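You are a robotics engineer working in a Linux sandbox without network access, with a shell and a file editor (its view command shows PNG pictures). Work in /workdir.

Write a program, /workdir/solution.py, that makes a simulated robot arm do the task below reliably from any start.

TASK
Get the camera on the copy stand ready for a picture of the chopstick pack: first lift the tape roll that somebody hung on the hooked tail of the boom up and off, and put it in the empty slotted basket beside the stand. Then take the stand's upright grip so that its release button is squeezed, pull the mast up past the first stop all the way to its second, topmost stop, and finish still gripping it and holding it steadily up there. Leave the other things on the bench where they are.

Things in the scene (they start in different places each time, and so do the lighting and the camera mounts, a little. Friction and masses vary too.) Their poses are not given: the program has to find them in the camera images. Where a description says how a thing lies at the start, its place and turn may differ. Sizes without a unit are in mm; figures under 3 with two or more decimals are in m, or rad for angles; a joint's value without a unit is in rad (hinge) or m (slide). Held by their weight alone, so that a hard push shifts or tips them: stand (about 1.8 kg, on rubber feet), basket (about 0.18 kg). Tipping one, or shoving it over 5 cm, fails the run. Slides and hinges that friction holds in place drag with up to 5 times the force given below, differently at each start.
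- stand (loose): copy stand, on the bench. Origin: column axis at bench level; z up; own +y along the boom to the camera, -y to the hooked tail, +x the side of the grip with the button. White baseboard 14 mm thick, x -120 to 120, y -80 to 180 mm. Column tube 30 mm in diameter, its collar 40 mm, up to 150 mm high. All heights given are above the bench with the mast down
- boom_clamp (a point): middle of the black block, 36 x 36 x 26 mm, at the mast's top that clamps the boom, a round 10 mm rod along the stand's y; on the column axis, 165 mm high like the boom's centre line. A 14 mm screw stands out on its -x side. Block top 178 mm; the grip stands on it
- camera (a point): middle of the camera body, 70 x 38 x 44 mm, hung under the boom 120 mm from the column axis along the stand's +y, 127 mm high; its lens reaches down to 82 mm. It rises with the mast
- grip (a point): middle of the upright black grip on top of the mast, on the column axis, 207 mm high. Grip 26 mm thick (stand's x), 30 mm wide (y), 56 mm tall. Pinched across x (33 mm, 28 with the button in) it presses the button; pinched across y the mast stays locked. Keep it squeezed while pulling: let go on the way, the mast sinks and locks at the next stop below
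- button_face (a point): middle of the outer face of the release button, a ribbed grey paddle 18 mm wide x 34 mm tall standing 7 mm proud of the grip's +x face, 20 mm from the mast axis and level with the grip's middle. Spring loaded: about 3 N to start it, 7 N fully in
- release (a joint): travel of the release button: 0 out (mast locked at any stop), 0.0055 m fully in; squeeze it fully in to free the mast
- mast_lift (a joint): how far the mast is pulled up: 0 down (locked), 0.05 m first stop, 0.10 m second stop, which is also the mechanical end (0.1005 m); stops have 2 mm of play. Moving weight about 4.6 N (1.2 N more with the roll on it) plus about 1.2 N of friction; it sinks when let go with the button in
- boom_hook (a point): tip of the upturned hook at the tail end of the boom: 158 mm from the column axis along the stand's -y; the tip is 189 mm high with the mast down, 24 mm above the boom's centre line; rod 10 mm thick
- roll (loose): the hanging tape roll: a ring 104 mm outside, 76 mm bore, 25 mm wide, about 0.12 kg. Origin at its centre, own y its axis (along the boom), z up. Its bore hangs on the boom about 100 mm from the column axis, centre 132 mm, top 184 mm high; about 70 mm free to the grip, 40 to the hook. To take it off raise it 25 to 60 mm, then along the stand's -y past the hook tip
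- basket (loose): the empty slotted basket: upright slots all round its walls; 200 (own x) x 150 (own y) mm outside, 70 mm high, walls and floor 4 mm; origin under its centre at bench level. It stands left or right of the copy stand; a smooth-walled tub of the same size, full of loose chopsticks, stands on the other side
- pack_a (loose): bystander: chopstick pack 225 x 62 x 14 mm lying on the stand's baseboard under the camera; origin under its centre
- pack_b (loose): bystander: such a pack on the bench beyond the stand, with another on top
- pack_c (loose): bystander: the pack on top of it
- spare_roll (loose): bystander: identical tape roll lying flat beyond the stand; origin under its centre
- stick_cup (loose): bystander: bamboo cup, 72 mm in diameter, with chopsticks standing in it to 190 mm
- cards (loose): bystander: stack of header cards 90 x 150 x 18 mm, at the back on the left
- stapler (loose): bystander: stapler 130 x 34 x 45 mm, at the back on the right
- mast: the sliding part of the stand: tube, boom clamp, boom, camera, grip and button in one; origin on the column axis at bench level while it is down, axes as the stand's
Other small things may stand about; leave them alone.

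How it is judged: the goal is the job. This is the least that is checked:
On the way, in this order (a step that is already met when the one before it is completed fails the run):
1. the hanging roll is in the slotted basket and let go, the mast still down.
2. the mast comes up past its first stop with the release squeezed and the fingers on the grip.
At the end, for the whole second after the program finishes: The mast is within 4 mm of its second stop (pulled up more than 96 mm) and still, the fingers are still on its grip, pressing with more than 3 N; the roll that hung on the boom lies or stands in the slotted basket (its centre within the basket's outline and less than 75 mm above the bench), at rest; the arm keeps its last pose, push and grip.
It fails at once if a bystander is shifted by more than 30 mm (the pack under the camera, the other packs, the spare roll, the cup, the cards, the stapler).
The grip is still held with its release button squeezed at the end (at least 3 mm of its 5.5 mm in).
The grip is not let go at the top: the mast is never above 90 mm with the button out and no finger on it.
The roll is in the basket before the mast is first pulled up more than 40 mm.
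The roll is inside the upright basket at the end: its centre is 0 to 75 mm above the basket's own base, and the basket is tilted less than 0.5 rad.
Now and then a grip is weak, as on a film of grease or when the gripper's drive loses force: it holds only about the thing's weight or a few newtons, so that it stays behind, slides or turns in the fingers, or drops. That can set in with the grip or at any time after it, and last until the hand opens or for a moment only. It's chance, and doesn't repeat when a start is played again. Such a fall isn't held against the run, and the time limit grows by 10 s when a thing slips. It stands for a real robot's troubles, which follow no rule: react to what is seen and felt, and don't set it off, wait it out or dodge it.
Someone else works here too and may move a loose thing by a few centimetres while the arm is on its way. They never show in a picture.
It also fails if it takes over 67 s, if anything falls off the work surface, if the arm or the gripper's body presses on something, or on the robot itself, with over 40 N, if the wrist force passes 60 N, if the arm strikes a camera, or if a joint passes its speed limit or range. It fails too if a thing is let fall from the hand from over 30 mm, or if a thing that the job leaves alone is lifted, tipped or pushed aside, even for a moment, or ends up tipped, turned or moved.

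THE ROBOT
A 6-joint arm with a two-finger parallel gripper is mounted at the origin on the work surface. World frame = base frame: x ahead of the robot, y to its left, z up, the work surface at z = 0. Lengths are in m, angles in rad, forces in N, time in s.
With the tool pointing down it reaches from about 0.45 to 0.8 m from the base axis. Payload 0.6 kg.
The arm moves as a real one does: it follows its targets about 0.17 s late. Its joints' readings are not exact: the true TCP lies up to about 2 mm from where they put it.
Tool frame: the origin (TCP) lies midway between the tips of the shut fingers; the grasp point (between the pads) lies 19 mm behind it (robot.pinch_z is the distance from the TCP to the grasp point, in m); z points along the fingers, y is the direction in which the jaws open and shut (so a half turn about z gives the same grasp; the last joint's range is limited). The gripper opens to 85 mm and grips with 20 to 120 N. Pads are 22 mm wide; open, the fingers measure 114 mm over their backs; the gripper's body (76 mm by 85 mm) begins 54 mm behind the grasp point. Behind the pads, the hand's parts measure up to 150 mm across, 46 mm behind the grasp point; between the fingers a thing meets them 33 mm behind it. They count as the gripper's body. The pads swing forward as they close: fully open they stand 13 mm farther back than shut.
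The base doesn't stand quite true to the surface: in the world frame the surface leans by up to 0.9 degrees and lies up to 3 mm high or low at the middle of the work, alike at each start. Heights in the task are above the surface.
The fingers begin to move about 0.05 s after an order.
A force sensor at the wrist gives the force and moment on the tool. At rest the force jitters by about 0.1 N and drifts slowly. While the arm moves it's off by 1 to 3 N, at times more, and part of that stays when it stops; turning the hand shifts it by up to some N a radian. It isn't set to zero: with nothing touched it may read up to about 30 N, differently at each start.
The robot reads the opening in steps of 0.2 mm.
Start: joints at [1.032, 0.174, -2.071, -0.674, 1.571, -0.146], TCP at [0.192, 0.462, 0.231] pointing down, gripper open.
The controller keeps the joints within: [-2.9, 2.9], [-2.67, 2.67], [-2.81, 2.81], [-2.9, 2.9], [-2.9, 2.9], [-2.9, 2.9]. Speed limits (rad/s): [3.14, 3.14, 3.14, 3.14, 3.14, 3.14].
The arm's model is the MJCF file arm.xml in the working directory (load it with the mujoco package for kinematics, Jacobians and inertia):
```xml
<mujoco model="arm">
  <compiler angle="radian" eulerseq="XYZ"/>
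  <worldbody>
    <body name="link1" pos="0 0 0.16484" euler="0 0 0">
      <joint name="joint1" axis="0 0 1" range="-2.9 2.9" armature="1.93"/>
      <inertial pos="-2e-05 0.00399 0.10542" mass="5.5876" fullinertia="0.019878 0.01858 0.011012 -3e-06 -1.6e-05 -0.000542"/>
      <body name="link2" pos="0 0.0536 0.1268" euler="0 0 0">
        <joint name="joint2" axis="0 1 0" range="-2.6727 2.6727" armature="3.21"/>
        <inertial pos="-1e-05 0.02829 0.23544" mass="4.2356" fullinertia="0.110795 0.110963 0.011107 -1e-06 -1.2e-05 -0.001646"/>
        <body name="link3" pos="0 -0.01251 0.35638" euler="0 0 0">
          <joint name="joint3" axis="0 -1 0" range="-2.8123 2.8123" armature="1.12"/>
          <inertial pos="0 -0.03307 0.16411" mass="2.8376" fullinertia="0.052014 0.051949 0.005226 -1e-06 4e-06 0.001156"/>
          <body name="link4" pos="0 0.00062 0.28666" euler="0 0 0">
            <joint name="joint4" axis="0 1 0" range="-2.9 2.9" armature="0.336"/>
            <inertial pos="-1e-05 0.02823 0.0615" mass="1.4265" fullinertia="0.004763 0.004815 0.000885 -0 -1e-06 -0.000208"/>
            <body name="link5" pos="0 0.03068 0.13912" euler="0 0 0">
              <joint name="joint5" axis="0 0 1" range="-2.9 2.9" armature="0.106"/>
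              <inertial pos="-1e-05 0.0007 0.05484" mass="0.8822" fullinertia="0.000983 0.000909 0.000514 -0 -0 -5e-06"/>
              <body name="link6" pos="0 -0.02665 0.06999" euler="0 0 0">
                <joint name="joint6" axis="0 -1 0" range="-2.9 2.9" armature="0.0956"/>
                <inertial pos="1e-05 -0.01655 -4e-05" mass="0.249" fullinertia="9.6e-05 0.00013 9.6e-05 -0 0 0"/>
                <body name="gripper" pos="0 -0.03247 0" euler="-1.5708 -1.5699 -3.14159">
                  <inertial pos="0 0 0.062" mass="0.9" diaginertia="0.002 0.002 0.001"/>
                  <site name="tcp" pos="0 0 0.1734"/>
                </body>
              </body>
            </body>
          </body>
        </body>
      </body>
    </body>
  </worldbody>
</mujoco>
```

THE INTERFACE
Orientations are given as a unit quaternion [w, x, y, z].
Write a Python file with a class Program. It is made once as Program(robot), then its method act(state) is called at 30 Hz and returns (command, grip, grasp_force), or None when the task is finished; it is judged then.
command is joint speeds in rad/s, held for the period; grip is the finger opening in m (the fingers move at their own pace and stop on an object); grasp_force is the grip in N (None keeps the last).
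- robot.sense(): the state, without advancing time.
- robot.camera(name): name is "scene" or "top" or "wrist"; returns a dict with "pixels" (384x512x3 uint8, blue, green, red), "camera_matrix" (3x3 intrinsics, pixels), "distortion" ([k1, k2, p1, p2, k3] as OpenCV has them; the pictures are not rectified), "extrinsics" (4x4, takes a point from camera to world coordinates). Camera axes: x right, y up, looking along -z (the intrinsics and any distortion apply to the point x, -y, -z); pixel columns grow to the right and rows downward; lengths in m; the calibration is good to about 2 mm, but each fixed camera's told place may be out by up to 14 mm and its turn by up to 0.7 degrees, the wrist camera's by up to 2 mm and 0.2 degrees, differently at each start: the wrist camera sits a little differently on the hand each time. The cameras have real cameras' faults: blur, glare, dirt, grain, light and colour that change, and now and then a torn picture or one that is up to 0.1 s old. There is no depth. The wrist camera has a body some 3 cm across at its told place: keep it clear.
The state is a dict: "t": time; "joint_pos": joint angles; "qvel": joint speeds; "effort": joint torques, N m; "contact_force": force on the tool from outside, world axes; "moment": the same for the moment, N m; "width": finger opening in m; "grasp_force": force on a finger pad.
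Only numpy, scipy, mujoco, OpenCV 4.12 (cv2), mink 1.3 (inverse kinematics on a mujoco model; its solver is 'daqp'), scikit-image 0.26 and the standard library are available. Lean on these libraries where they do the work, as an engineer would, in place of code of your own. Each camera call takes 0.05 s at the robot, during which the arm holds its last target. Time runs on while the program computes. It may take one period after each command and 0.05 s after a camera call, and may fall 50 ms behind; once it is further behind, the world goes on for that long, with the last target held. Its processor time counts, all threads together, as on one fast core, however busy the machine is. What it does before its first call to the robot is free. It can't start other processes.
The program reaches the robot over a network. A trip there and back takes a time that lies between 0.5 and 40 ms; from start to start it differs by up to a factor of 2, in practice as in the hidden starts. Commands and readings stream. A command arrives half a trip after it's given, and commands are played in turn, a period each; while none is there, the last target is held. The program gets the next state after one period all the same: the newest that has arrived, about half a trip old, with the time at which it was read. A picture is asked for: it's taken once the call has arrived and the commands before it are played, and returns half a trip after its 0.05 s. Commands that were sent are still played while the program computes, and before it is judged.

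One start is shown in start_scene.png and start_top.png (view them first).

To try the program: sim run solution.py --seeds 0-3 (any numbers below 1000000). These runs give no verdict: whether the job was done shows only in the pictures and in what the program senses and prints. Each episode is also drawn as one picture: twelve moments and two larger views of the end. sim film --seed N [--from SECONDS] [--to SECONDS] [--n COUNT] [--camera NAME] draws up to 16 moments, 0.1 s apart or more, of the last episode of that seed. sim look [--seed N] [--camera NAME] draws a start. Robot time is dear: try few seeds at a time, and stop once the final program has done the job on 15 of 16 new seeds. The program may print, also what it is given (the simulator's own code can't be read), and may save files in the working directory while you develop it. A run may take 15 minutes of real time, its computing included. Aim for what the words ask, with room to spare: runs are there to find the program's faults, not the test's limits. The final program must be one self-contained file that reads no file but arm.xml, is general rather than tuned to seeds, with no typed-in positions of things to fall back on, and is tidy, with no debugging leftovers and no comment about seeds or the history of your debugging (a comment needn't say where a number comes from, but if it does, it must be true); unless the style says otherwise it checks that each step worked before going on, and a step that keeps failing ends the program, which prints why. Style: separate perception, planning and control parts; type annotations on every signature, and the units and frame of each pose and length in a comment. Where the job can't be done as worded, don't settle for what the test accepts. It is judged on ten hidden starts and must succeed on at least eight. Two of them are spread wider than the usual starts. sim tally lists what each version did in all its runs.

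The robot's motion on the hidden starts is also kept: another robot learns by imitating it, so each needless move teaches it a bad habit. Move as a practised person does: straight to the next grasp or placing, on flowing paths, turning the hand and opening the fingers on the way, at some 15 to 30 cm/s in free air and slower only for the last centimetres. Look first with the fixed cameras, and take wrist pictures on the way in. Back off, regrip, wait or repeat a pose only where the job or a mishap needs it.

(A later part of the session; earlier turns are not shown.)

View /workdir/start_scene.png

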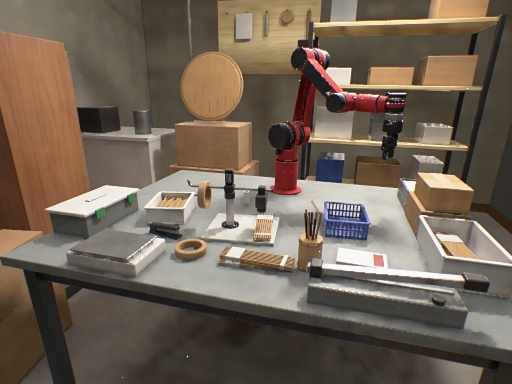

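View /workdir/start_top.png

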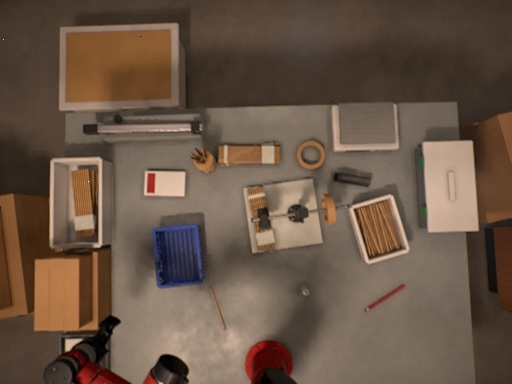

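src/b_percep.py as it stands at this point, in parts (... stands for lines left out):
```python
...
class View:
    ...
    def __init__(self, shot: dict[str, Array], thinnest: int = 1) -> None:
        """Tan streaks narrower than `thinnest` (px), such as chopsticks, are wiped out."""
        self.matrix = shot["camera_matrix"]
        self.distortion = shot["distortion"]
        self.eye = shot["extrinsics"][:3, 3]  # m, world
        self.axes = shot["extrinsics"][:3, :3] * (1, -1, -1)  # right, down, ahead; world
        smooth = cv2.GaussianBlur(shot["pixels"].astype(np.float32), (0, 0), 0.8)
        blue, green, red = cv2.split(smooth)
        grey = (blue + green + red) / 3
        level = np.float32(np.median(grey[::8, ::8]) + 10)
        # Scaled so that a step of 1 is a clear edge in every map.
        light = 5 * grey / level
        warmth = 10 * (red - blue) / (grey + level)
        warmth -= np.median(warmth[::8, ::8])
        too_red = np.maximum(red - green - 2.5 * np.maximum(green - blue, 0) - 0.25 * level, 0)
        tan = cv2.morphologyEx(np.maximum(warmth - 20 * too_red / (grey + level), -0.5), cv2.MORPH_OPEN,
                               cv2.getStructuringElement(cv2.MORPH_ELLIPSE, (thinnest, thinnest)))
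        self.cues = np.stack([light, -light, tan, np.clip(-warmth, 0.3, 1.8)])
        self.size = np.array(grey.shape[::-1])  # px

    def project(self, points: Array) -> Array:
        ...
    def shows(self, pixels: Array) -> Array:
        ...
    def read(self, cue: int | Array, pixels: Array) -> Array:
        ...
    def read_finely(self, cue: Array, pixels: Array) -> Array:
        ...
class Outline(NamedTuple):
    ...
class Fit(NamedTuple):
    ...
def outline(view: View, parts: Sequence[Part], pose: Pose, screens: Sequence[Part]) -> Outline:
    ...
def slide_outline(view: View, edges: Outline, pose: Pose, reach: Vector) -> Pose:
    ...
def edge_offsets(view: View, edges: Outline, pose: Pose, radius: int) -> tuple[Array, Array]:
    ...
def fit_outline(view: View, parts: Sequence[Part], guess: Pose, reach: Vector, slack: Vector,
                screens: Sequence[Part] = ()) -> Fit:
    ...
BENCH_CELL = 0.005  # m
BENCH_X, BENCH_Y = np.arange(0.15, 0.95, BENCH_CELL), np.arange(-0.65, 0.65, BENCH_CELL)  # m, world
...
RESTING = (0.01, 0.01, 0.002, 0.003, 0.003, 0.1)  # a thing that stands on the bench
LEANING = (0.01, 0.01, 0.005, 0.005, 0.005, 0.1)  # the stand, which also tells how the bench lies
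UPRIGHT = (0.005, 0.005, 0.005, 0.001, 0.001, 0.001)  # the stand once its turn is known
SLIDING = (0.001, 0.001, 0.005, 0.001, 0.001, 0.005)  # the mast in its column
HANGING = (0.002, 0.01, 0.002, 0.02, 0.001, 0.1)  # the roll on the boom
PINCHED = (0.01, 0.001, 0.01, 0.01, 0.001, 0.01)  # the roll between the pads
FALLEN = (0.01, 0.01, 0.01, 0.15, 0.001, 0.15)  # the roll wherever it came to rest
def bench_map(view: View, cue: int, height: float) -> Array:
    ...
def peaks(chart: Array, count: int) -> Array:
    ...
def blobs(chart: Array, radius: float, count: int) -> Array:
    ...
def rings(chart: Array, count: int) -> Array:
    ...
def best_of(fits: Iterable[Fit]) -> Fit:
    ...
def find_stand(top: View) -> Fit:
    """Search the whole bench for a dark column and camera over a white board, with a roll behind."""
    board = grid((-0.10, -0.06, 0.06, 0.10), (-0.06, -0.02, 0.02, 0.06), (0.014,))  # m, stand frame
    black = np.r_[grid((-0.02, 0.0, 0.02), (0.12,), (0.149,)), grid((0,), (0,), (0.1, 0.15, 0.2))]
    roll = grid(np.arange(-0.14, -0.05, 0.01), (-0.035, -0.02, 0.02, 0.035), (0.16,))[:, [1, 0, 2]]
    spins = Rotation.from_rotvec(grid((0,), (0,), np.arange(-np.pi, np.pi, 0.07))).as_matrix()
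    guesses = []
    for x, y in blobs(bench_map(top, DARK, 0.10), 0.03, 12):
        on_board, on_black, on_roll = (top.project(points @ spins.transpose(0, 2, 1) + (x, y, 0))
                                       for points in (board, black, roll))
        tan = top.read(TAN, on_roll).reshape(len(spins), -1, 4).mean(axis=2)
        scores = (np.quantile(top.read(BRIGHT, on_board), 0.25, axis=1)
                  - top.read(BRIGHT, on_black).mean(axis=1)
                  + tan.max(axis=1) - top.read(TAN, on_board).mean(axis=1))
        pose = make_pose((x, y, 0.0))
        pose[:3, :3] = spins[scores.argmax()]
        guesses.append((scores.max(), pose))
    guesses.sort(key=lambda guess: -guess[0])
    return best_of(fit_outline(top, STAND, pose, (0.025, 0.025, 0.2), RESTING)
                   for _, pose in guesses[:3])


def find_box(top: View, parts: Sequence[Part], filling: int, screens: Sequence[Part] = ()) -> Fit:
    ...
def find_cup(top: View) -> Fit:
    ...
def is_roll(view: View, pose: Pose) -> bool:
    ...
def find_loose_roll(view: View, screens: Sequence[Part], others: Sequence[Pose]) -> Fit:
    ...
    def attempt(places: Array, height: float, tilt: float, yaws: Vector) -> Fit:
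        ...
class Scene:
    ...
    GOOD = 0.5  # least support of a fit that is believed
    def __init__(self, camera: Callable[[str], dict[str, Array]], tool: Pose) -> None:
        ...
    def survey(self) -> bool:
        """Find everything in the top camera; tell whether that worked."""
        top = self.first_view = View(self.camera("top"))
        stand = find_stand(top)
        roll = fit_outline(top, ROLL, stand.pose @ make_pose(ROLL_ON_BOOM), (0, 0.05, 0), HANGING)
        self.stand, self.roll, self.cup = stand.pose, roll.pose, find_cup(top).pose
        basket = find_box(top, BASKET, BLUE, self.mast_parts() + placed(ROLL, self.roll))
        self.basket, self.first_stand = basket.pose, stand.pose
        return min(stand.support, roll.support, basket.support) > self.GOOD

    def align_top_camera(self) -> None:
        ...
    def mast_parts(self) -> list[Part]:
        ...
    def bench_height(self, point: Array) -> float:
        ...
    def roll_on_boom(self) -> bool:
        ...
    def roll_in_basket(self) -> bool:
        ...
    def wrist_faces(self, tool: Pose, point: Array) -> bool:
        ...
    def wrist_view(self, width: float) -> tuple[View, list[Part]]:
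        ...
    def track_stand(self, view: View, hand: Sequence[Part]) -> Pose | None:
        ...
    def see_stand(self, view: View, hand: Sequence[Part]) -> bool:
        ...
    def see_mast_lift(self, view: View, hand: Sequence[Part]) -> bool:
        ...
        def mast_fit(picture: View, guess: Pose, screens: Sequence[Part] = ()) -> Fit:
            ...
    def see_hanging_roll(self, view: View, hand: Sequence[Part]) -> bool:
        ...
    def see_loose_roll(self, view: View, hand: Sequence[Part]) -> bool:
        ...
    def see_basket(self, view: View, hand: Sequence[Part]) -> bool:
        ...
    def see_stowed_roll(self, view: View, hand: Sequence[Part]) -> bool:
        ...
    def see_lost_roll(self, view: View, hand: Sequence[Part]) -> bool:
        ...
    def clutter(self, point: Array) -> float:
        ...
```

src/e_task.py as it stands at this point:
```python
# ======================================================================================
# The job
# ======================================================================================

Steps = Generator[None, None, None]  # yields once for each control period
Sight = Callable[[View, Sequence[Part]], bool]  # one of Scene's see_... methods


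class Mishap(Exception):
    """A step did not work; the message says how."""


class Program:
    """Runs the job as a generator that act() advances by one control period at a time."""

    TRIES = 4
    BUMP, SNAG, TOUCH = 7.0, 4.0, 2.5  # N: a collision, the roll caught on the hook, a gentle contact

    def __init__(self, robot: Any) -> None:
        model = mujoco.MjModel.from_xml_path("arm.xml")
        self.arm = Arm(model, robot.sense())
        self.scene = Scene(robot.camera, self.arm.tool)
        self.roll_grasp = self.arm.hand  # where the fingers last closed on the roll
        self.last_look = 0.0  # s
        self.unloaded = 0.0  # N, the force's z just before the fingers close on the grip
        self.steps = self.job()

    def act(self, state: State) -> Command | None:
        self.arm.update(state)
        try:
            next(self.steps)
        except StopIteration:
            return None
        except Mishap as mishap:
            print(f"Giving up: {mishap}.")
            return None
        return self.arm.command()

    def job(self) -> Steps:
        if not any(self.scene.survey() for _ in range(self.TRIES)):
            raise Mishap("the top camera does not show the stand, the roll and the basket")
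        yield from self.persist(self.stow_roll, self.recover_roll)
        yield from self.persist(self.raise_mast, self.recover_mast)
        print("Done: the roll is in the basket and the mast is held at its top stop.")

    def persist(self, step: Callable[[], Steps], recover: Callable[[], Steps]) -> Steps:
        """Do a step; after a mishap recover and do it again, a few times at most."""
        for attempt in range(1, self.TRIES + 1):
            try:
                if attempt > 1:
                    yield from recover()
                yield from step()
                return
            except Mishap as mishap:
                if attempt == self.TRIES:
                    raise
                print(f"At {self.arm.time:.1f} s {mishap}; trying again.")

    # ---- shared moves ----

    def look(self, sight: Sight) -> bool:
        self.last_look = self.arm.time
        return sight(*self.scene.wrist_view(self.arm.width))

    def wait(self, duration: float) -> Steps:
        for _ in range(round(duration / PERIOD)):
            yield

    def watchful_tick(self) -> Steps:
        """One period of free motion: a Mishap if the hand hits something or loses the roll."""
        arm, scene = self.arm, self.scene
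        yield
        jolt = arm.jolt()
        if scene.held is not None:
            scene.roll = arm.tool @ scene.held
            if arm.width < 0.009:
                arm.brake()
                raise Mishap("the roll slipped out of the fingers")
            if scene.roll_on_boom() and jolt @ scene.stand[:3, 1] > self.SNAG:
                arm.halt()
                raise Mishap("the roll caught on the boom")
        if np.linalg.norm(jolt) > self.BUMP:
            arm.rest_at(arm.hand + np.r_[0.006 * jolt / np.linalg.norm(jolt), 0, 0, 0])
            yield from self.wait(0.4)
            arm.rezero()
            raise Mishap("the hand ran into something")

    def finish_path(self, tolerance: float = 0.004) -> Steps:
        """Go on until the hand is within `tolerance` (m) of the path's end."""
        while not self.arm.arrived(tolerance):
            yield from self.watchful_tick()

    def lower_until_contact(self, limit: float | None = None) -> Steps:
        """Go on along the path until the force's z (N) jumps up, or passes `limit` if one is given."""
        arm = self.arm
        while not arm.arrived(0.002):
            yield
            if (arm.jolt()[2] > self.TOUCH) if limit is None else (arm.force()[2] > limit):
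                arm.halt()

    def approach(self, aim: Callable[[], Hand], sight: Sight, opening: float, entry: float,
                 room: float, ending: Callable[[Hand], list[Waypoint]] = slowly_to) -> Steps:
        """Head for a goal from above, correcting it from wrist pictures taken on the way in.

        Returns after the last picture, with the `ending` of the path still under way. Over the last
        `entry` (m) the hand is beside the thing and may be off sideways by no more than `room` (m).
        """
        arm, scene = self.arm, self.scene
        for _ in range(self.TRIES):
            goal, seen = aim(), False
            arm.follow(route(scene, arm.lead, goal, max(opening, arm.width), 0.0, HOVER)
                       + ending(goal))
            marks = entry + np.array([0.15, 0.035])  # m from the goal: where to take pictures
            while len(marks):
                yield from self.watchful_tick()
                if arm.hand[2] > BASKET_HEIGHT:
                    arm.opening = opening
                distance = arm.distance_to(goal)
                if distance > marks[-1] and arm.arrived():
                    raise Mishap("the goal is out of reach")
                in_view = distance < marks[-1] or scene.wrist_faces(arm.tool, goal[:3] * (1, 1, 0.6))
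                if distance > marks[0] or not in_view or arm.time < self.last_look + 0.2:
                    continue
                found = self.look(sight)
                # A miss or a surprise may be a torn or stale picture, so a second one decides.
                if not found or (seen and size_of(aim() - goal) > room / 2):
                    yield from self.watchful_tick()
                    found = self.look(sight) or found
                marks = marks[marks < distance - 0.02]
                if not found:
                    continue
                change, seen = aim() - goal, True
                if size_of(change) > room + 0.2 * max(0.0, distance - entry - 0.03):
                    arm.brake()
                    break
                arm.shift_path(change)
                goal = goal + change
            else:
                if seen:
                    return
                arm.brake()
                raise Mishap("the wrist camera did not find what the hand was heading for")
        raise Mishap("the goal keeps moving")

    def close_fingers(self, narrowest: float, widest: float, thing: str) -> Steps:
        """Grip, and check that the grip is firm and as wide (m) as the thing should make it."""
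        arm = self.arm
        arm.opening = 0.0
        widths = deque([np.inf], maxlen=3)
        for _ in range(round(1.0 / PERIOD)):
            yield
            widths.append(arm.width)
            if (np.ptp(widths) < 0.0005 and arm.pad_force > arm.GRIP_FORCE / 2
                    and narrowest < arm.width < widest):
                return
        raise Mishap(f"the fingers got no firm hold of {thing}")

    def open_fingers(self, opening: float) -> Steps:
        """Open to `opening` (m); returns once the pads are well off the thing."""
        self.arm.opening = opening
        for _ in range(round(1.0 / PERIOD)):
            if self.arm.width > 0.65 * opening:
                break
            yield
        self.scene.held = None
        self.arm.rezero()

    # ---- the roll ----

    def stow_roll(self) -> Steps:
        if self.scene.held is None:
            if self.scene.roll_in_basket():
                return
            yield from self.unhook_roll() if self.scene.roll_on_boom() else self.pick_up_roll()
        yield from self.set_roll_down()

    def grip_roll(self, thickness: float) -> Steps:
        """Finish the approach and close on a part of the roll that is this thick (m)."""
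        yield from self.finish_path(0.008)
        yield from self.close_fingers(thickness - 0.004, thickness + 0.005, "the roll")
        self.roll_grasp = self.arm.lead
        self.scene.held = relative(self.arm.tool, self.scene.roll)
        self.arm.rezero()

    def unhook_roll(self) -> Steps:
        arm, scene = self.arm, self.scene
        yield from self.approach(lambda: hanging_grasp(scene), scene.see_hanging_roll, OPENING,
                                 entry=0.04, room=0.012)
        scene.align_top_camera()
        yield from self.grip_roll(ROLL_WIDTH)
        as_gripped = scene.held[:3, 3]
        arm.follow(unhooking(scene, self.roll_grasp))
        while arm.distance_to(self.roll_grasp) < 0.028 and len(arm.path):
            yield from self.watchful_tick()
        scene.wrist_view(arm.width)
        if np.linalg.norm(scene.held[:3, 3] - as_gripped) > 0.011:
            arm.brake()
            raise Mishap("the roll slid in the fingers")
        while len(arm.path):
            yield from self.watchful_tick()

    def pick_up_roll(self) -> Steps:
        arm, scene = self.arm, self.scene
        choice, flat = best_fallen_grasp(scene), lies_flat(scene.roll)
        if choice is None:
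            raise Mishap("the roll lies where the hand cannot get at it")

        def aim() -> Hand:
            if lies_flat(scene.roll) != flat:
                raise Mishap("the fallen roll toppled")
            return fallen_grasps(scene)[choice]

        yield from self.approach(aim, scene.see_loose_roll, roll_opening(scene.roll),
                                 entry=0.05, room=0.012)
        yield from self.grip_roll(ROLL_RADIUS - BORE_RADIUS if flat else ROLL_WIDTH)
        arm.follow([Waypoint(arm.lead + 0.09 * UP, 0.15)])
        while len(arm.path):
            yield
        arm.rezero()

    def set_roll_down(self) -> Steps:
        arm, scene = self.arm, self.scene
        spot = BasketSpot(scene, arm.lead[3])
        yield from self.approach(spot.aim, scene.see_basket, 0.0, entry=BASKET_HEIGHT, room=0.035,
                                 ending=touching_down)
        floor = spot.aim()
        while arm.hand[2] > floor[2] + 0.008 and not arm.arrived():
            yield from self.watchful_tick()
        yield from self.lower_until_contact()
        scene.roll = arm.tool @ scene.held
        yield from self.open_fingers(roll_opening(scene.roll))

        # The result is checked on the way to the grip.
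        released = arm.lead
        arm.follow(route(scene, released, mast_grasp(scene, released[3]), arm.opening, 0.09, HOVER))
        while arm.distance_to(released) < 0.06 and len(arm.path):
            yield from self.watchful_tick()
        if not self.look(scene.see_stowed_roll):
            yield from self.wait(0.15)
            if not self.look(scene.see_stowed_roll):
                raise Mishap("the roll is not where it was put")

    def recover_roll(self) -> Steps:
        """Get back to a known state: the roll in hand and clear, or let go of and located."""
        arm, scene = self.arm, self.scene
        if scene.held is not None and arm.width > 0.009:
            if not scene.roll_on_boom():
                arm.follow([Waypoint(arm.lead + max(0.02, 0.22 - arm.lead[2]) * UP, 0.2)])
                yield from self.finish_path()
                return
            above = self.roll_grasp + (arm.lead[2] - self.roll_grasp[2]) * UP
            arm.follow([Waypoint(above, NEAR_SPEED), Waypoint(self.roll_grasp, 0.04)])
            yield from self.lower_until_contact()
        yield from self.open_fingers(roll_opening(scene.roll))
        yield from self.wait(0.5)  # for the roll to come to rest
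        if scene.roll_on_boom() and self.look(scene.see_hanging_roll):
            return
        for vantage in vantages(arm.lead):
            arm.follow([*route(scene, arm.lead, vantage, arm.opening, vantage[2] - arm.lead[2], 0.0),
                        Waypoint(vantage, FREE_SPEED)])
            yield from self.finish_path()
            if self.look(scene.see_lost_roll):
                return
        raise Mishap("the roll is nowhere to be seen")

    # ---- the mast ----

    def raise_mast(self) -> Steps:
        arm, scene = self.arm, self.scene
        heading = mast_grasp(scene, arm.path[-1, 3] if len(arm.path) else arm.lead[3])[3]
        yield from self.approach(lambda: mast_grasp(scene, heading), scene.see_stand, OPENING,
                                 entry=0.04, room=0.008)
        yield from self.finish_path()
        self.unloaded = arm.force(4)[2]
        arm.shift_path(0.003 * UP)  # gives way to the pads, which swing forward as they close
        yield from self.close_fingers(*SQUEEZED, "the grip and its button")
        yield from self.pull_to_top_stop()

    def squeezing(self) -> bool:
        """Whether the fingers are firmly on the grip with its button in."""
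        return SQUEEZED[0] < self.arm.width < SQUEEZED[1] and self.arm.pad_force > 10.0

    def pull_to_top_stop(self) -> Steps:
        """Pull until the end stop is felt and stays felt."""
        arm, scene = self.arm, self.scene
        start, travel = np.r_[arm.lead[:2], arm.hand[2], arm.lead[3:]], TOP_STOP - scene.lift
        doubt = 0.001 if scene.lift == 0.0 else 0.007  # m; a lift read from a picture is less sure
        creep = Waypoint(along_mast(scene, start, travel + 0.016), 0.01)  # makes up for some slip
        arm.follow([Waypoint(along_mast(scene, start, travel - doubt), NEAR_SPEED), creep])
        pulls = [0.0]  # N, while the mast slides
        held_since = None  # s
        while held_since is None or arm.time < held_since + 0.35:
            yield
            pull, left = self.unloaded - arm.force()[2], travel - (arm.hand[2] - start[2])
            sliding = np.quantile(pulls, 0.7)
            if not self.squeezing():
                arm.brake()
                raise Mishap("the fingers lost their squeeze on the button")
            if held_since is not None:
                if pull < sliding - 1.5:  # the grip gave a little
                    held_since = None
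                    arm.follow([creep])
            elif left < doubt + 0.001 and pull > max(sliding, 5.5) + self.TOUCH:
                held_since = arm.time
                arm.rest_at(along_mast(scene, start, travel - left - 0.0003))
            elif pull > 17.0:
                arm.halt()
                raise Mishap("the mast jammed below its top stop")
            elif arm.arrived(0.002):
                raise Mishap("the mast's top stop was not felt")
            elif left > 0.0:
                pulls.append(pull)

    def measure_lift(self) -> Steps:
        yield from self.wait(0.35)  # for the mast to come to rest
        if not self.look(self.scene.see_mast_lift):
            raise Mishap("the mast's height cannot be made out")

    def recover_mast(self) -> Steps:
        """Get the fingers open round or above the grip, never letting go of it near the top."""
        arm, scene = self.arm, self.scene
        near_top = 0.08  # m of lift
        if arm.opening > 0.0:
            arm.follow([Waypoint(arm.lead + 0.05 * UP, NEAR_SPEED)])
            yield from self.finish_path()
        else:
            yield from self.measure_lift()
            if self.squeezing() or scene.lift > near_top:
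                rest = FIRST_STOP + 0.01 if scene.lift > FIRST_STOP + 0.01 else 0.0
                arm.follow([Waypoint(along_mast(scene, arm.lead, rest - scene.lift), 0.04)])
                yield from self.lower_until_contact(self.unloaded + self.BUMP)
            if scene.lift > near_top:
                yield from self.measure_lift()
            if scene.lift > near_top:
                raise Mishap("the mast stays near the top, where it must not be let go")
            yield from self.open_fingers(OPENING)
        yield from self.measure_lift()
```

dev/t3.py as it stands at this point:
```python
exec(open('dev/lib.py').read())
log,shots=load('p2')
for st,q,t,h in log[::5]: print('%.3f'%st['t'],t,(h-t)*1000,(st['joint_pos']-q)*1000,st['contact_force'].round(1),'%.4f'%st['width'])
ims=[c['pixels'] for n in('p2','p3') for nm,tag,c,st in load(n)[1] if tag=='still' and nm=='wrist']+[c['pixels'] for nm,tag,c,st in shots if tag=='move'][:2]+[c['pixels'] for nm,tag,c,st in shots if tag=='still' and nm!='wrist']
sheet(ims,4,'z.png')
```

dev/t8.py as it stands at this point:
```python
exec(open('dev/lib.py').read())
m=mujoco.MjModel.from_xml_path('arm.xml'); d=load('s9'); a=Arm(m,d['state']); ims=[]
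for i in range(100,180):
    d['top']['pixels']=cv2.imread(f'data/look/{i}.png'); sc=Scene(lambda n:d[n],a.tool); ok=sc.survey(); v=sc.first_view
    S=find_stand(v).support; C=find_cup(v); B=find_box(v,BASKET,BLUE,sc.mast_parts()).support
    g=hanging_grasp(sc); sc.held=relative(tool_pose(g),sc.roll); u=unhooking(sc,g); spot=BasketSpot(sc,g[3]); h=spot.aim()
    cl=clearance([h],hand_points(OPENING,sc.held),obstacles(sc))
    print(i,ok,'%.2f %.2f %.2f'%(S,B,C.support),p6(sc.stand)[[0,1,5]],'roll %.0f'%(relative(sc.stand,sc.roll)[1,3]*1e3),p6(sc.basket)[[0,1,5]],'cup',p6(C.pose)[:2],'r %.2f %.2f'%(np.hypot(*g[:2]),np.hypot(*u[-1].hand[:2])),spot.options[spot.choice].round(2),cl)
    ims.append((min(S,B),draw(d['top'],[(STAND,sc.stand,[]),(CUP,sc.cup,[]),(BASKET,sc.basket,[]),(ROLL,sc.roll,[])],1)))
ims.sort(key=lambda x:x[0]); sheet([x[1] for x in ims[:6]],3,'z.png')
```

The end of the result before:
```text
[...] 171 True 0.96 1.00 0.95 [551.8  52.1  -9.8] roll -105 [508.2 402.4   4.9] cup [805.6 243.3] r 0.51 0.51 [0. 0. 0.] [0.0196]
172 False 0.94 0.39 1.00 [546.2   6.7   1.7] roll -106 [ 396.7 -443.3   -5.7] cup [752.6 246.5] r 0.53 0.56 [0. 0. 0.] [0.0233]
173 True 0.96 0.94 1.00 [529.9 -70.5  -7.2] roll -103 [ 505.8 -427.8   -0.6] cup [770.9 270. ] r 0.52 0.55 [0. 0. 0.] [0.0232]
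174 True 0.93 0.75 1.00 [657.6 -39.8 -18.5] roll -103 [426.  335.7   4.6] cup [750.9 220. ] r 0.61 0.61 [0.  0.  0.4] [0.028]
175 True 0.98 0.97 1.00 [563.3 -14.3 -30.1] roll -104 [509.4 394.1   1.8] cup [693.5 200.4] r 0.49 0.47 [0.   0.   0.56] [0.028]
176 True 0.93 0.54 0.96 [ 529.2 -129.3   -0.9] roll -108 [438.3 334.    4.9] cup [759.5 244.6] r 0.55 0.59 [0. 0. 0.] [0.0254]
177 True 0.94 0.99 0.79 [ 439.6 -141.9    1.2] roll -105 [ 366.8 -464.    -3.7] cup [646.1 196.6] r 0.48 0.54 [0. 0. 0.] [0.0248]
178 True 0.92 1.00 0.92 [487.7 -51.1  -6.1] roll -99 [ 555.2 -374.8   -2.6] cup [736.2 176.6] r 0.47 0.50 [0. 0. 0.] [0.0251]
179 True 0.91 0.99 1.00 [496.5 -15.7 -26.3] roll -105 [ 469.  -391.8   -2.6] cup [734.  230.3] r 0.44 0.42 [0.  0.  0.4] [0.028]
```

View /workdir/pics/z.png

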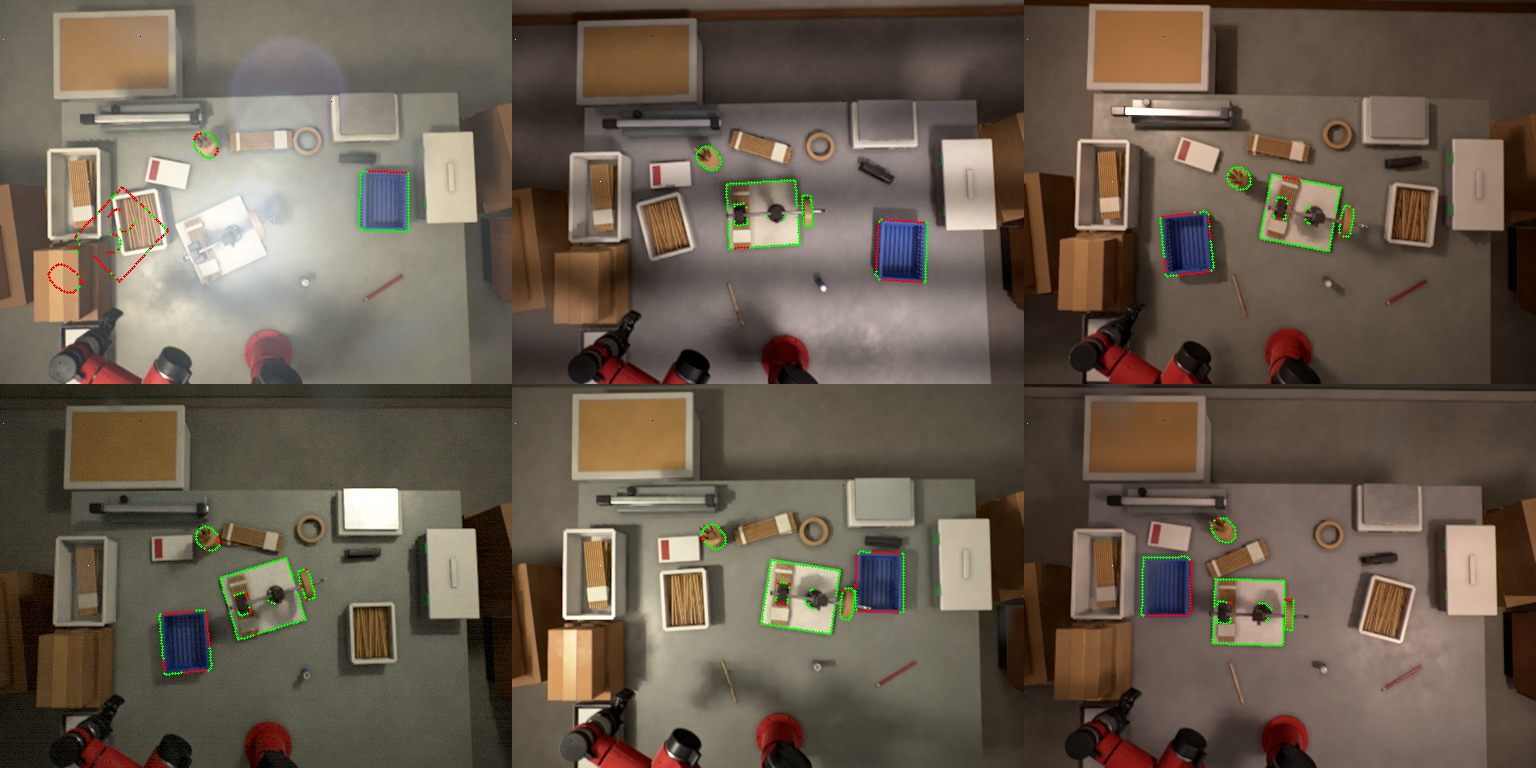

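```bash
cd /workdir; python - <<'E'
s=open('src/b_percep.py').read()
s=s.replace('''        self.cues = np.stack([light, -light, tan, np.clip(-warmth, 0.3, 1.8)])''','''        # Blue is capped just under its typical strength, which flattens the basket's inner pattern.
        typical = -np.median(np.r_[warmth[::4, ::4][warmth[::4, ::4] < -1.0], -1.0])
        cold = np.clip(warmth * np.float32(-2.5 / typical), 0.4, 2.0)
        self.cues = np.stack([light, -light, tan, cold])''')
s=s.replace("0.03, 12):","0.03, 40):")
s=s.replace('''        scores = (np.quantile(top.read(BRIGHT, on_board), 0.25, axis=1)
                  - top.read(BRIGHT, on_black).mean(axis=1)
                  + tan.max(axis=1) - top.read(TAN, on_board).mean(axis=1))
''','''        white = top.read(BRIGHT, on_board)
        contrast = white.mean(axis=1) - top.read(BRIGHT, on_black).reshape(-1, 2, 3).mean(2).max(1)
        scores = (contrast / (white.std(axis=1) + 0.3)
                  + np.minimum(tan.max(axis=1) - top.read(TAN, on_board).mean(axis=1), 1.0))
''')
s=s.replace('''    return best_of(fit_outline(top, STAND, pose, (0.025, 0.025, 0.2), RESTING)
                   for _, pose in guesses[:3])
''','''    fits = []
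    for _, pose in guesses[:10]:
        fits.append(fit_outline(top, STAND, pose, (0.025, 0.025, 0.2), RESTING))
        if fits[-1].support > 0.8:
            break
    return best_of(fits)
''')
s=s.replace('''        roll = fit_outline(top, ROLL, stand.pose @ make_pose(ROLL_ON_BOOM), (0, 0.05, 0), HANGING)
        self.stand, self.roll, self.cup = stand.pose, roll.pose, find_cup(top).pose
''','''        roll = fit_outline(top, ROLL, stand.pose @ make_pose(ROLL_ON_BOOM), (0, 0.04, 0), HANGING)
        self.stand, self.roll, self.cup = stand.pose, roll.pose, find_cup(top).pose
''').replace("min(stand.support, roll.support, basket.support) > self.GOOD","min(stand.support, basket.support) > 0.45").replace('"""Find everything in the top camera; tell whether that worked."""','"""Find everything in the top camera; tell whether the stand and the basket are sure."""')
open('src/b_percep.py','w').write(s)
s=open('src/e_task.py').read().replace("the stand, the roll and the basket","the stand and the basket"); open('src/e_task.py','w').write(s)
E
cat > dev/t9.py <<'E'
exec(open('dev/lib.py').read())
m=mujoco.MjModel.from_xml_path('arm.xml'); d=load('s9'); a=Arm(m,d['state']); ims=[]; rng=np.random.default_rng(0); R=[]
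yy,xx=np.mgrid[:384,:512]
def spoil(im,c,mode,size=1):
    g=np.exp(-((xx-c[0])**2+(yy-c[1])**2)/2/(size*(rng.uniform(35,70) if mode==0 else rng.uniform(15,28)))**2)[...,None]
    if mode==0: o=255-(255-im)*(1-rng.uniform(.5,.75)*g)
    else: w=np.minimum(1.1*g,.9); o=im*(1-w)+w*(.65*cv2.GaussianBlur(im,(0,0),3)+.35*110)
    return np.clip(o+rng.normal(0,2,o.shape),0,255).astype(np.uint8)
if __name__=='__main__':
  for i in range(100,180):
    im=d['top']['pixels']=cv2.imread(f'data/look/{i}.png'); sc=Scene(lambda n:d[n],a.tool); t=time.process_time(); ok=sc.survey(); t=time.process_time()-t; v=sc.first_view
    R.append((i,ok,find_stand(v).support,find_box(v,BASKET,BLUE,sc.mast_parts()).support,t,relative(sc.stand,sc.roll)[1,3]))
    for mode in (0,1):
      for T in (sc.stand,sc.basket):
        d['top']['pixels']=spoil(im,v.project(T[:3,3])+rng.normal(0,15,2),mode); s2=Scene(lambda n:d[n],a.tool); ok=s2.survey()
        e=max(np.linalg.norm((s2.stand-sc.stand)[:2,3]),np.linalg.norm((s2.basket-sc.basket)[:2,3]),.1*abs(wrap(yaw_of(s2.stand)-yaw_of(sc.stand))))
        if not ok or e>.012: print(i,mode,ok,'%.3f'%e,'%.2f %.2f'%(find_stand(s2.first_view).support,find_box(s2.first_view,BASKET,BLUE).support)); ims.append(draw(d['top'],[(STAND,s2.stand,[]),(BASKET,s2.basket,[])],1))
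  R=np.array(R); print(R[:,1].all(),np.sort(R[:,2])[:5],np.sort(R[:,3])[:5],R[:,4].max(),R[:,5].min(),R[:,5].max())
  if ims: sheet(ims[:9],3,'z.png')
E
OMP_NUM_THREADS=1 python dev/t9.py
```

View /workdir/pics/z.png

```text
103 0 False 0.313 0.45 0.27
105 0 False 0.046 0.91 0.36
106 0 True 0.037 0.96 0.56
108 0 True 0.313 0.49 0.75
111 0 False 0.002 0.93 0.37
111 0 False 0.165 0.95 0.31
114 0 False 0.047 0.90 0.24
118 1 True 0.314 0.83 1.00
122 0 False 0.314 0.43 0.28
123 0 False 0.697 0.36 0.98
125 1 True 0.312 0.46 0.99
130 0 True 0.376 0.47 0.97
133 0 False 0.034 0.99 0.36
139 0 False 0.168 0.94 0.24
141 0 True 0.314 0.50 0.93
144 0 False 0.188 0.96 0.17
146 0 False 0.468 0.31 1.00
149 0 True 0.037 0.94 0.48
152 0 True 0.312 0.88 0.96
158 1 True 0.311 0.50 0.73
159 0 False 0.120 0.97 0.20
160 0 False 0.937 0.41 0.43
160 0 False 0.940 0.92 0.44
160 1 True 0.039 0.92 0.47
163 0 False 0.531 0.32 0.99
165 0 True 0.310 0.47 0.81
166 0 False 0.275 0.94 0.32
168 0 True 0.380 0.94 0.67
170 0 False 0.063 0.92 0.40
170 0 True 0.882 0.93 0.46
170 1 False 0.000 0.92 0.40
170 1 False 0.002 0.93 0.42
171 0 False 0.420 0.34 0.64
171 0 True 0.314 0.45 0.47
172 0 False 0.523 0.41 0.94
175 0 False 0.118 0.97 0.34
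False [0.6385 0.839  0.8617 0.8627 0.8857] [0.4    0.4366 0.7246 0.7746 0.8056] 0.11949447599999985 -0.13723535928724784 -0.09321574063981057
```

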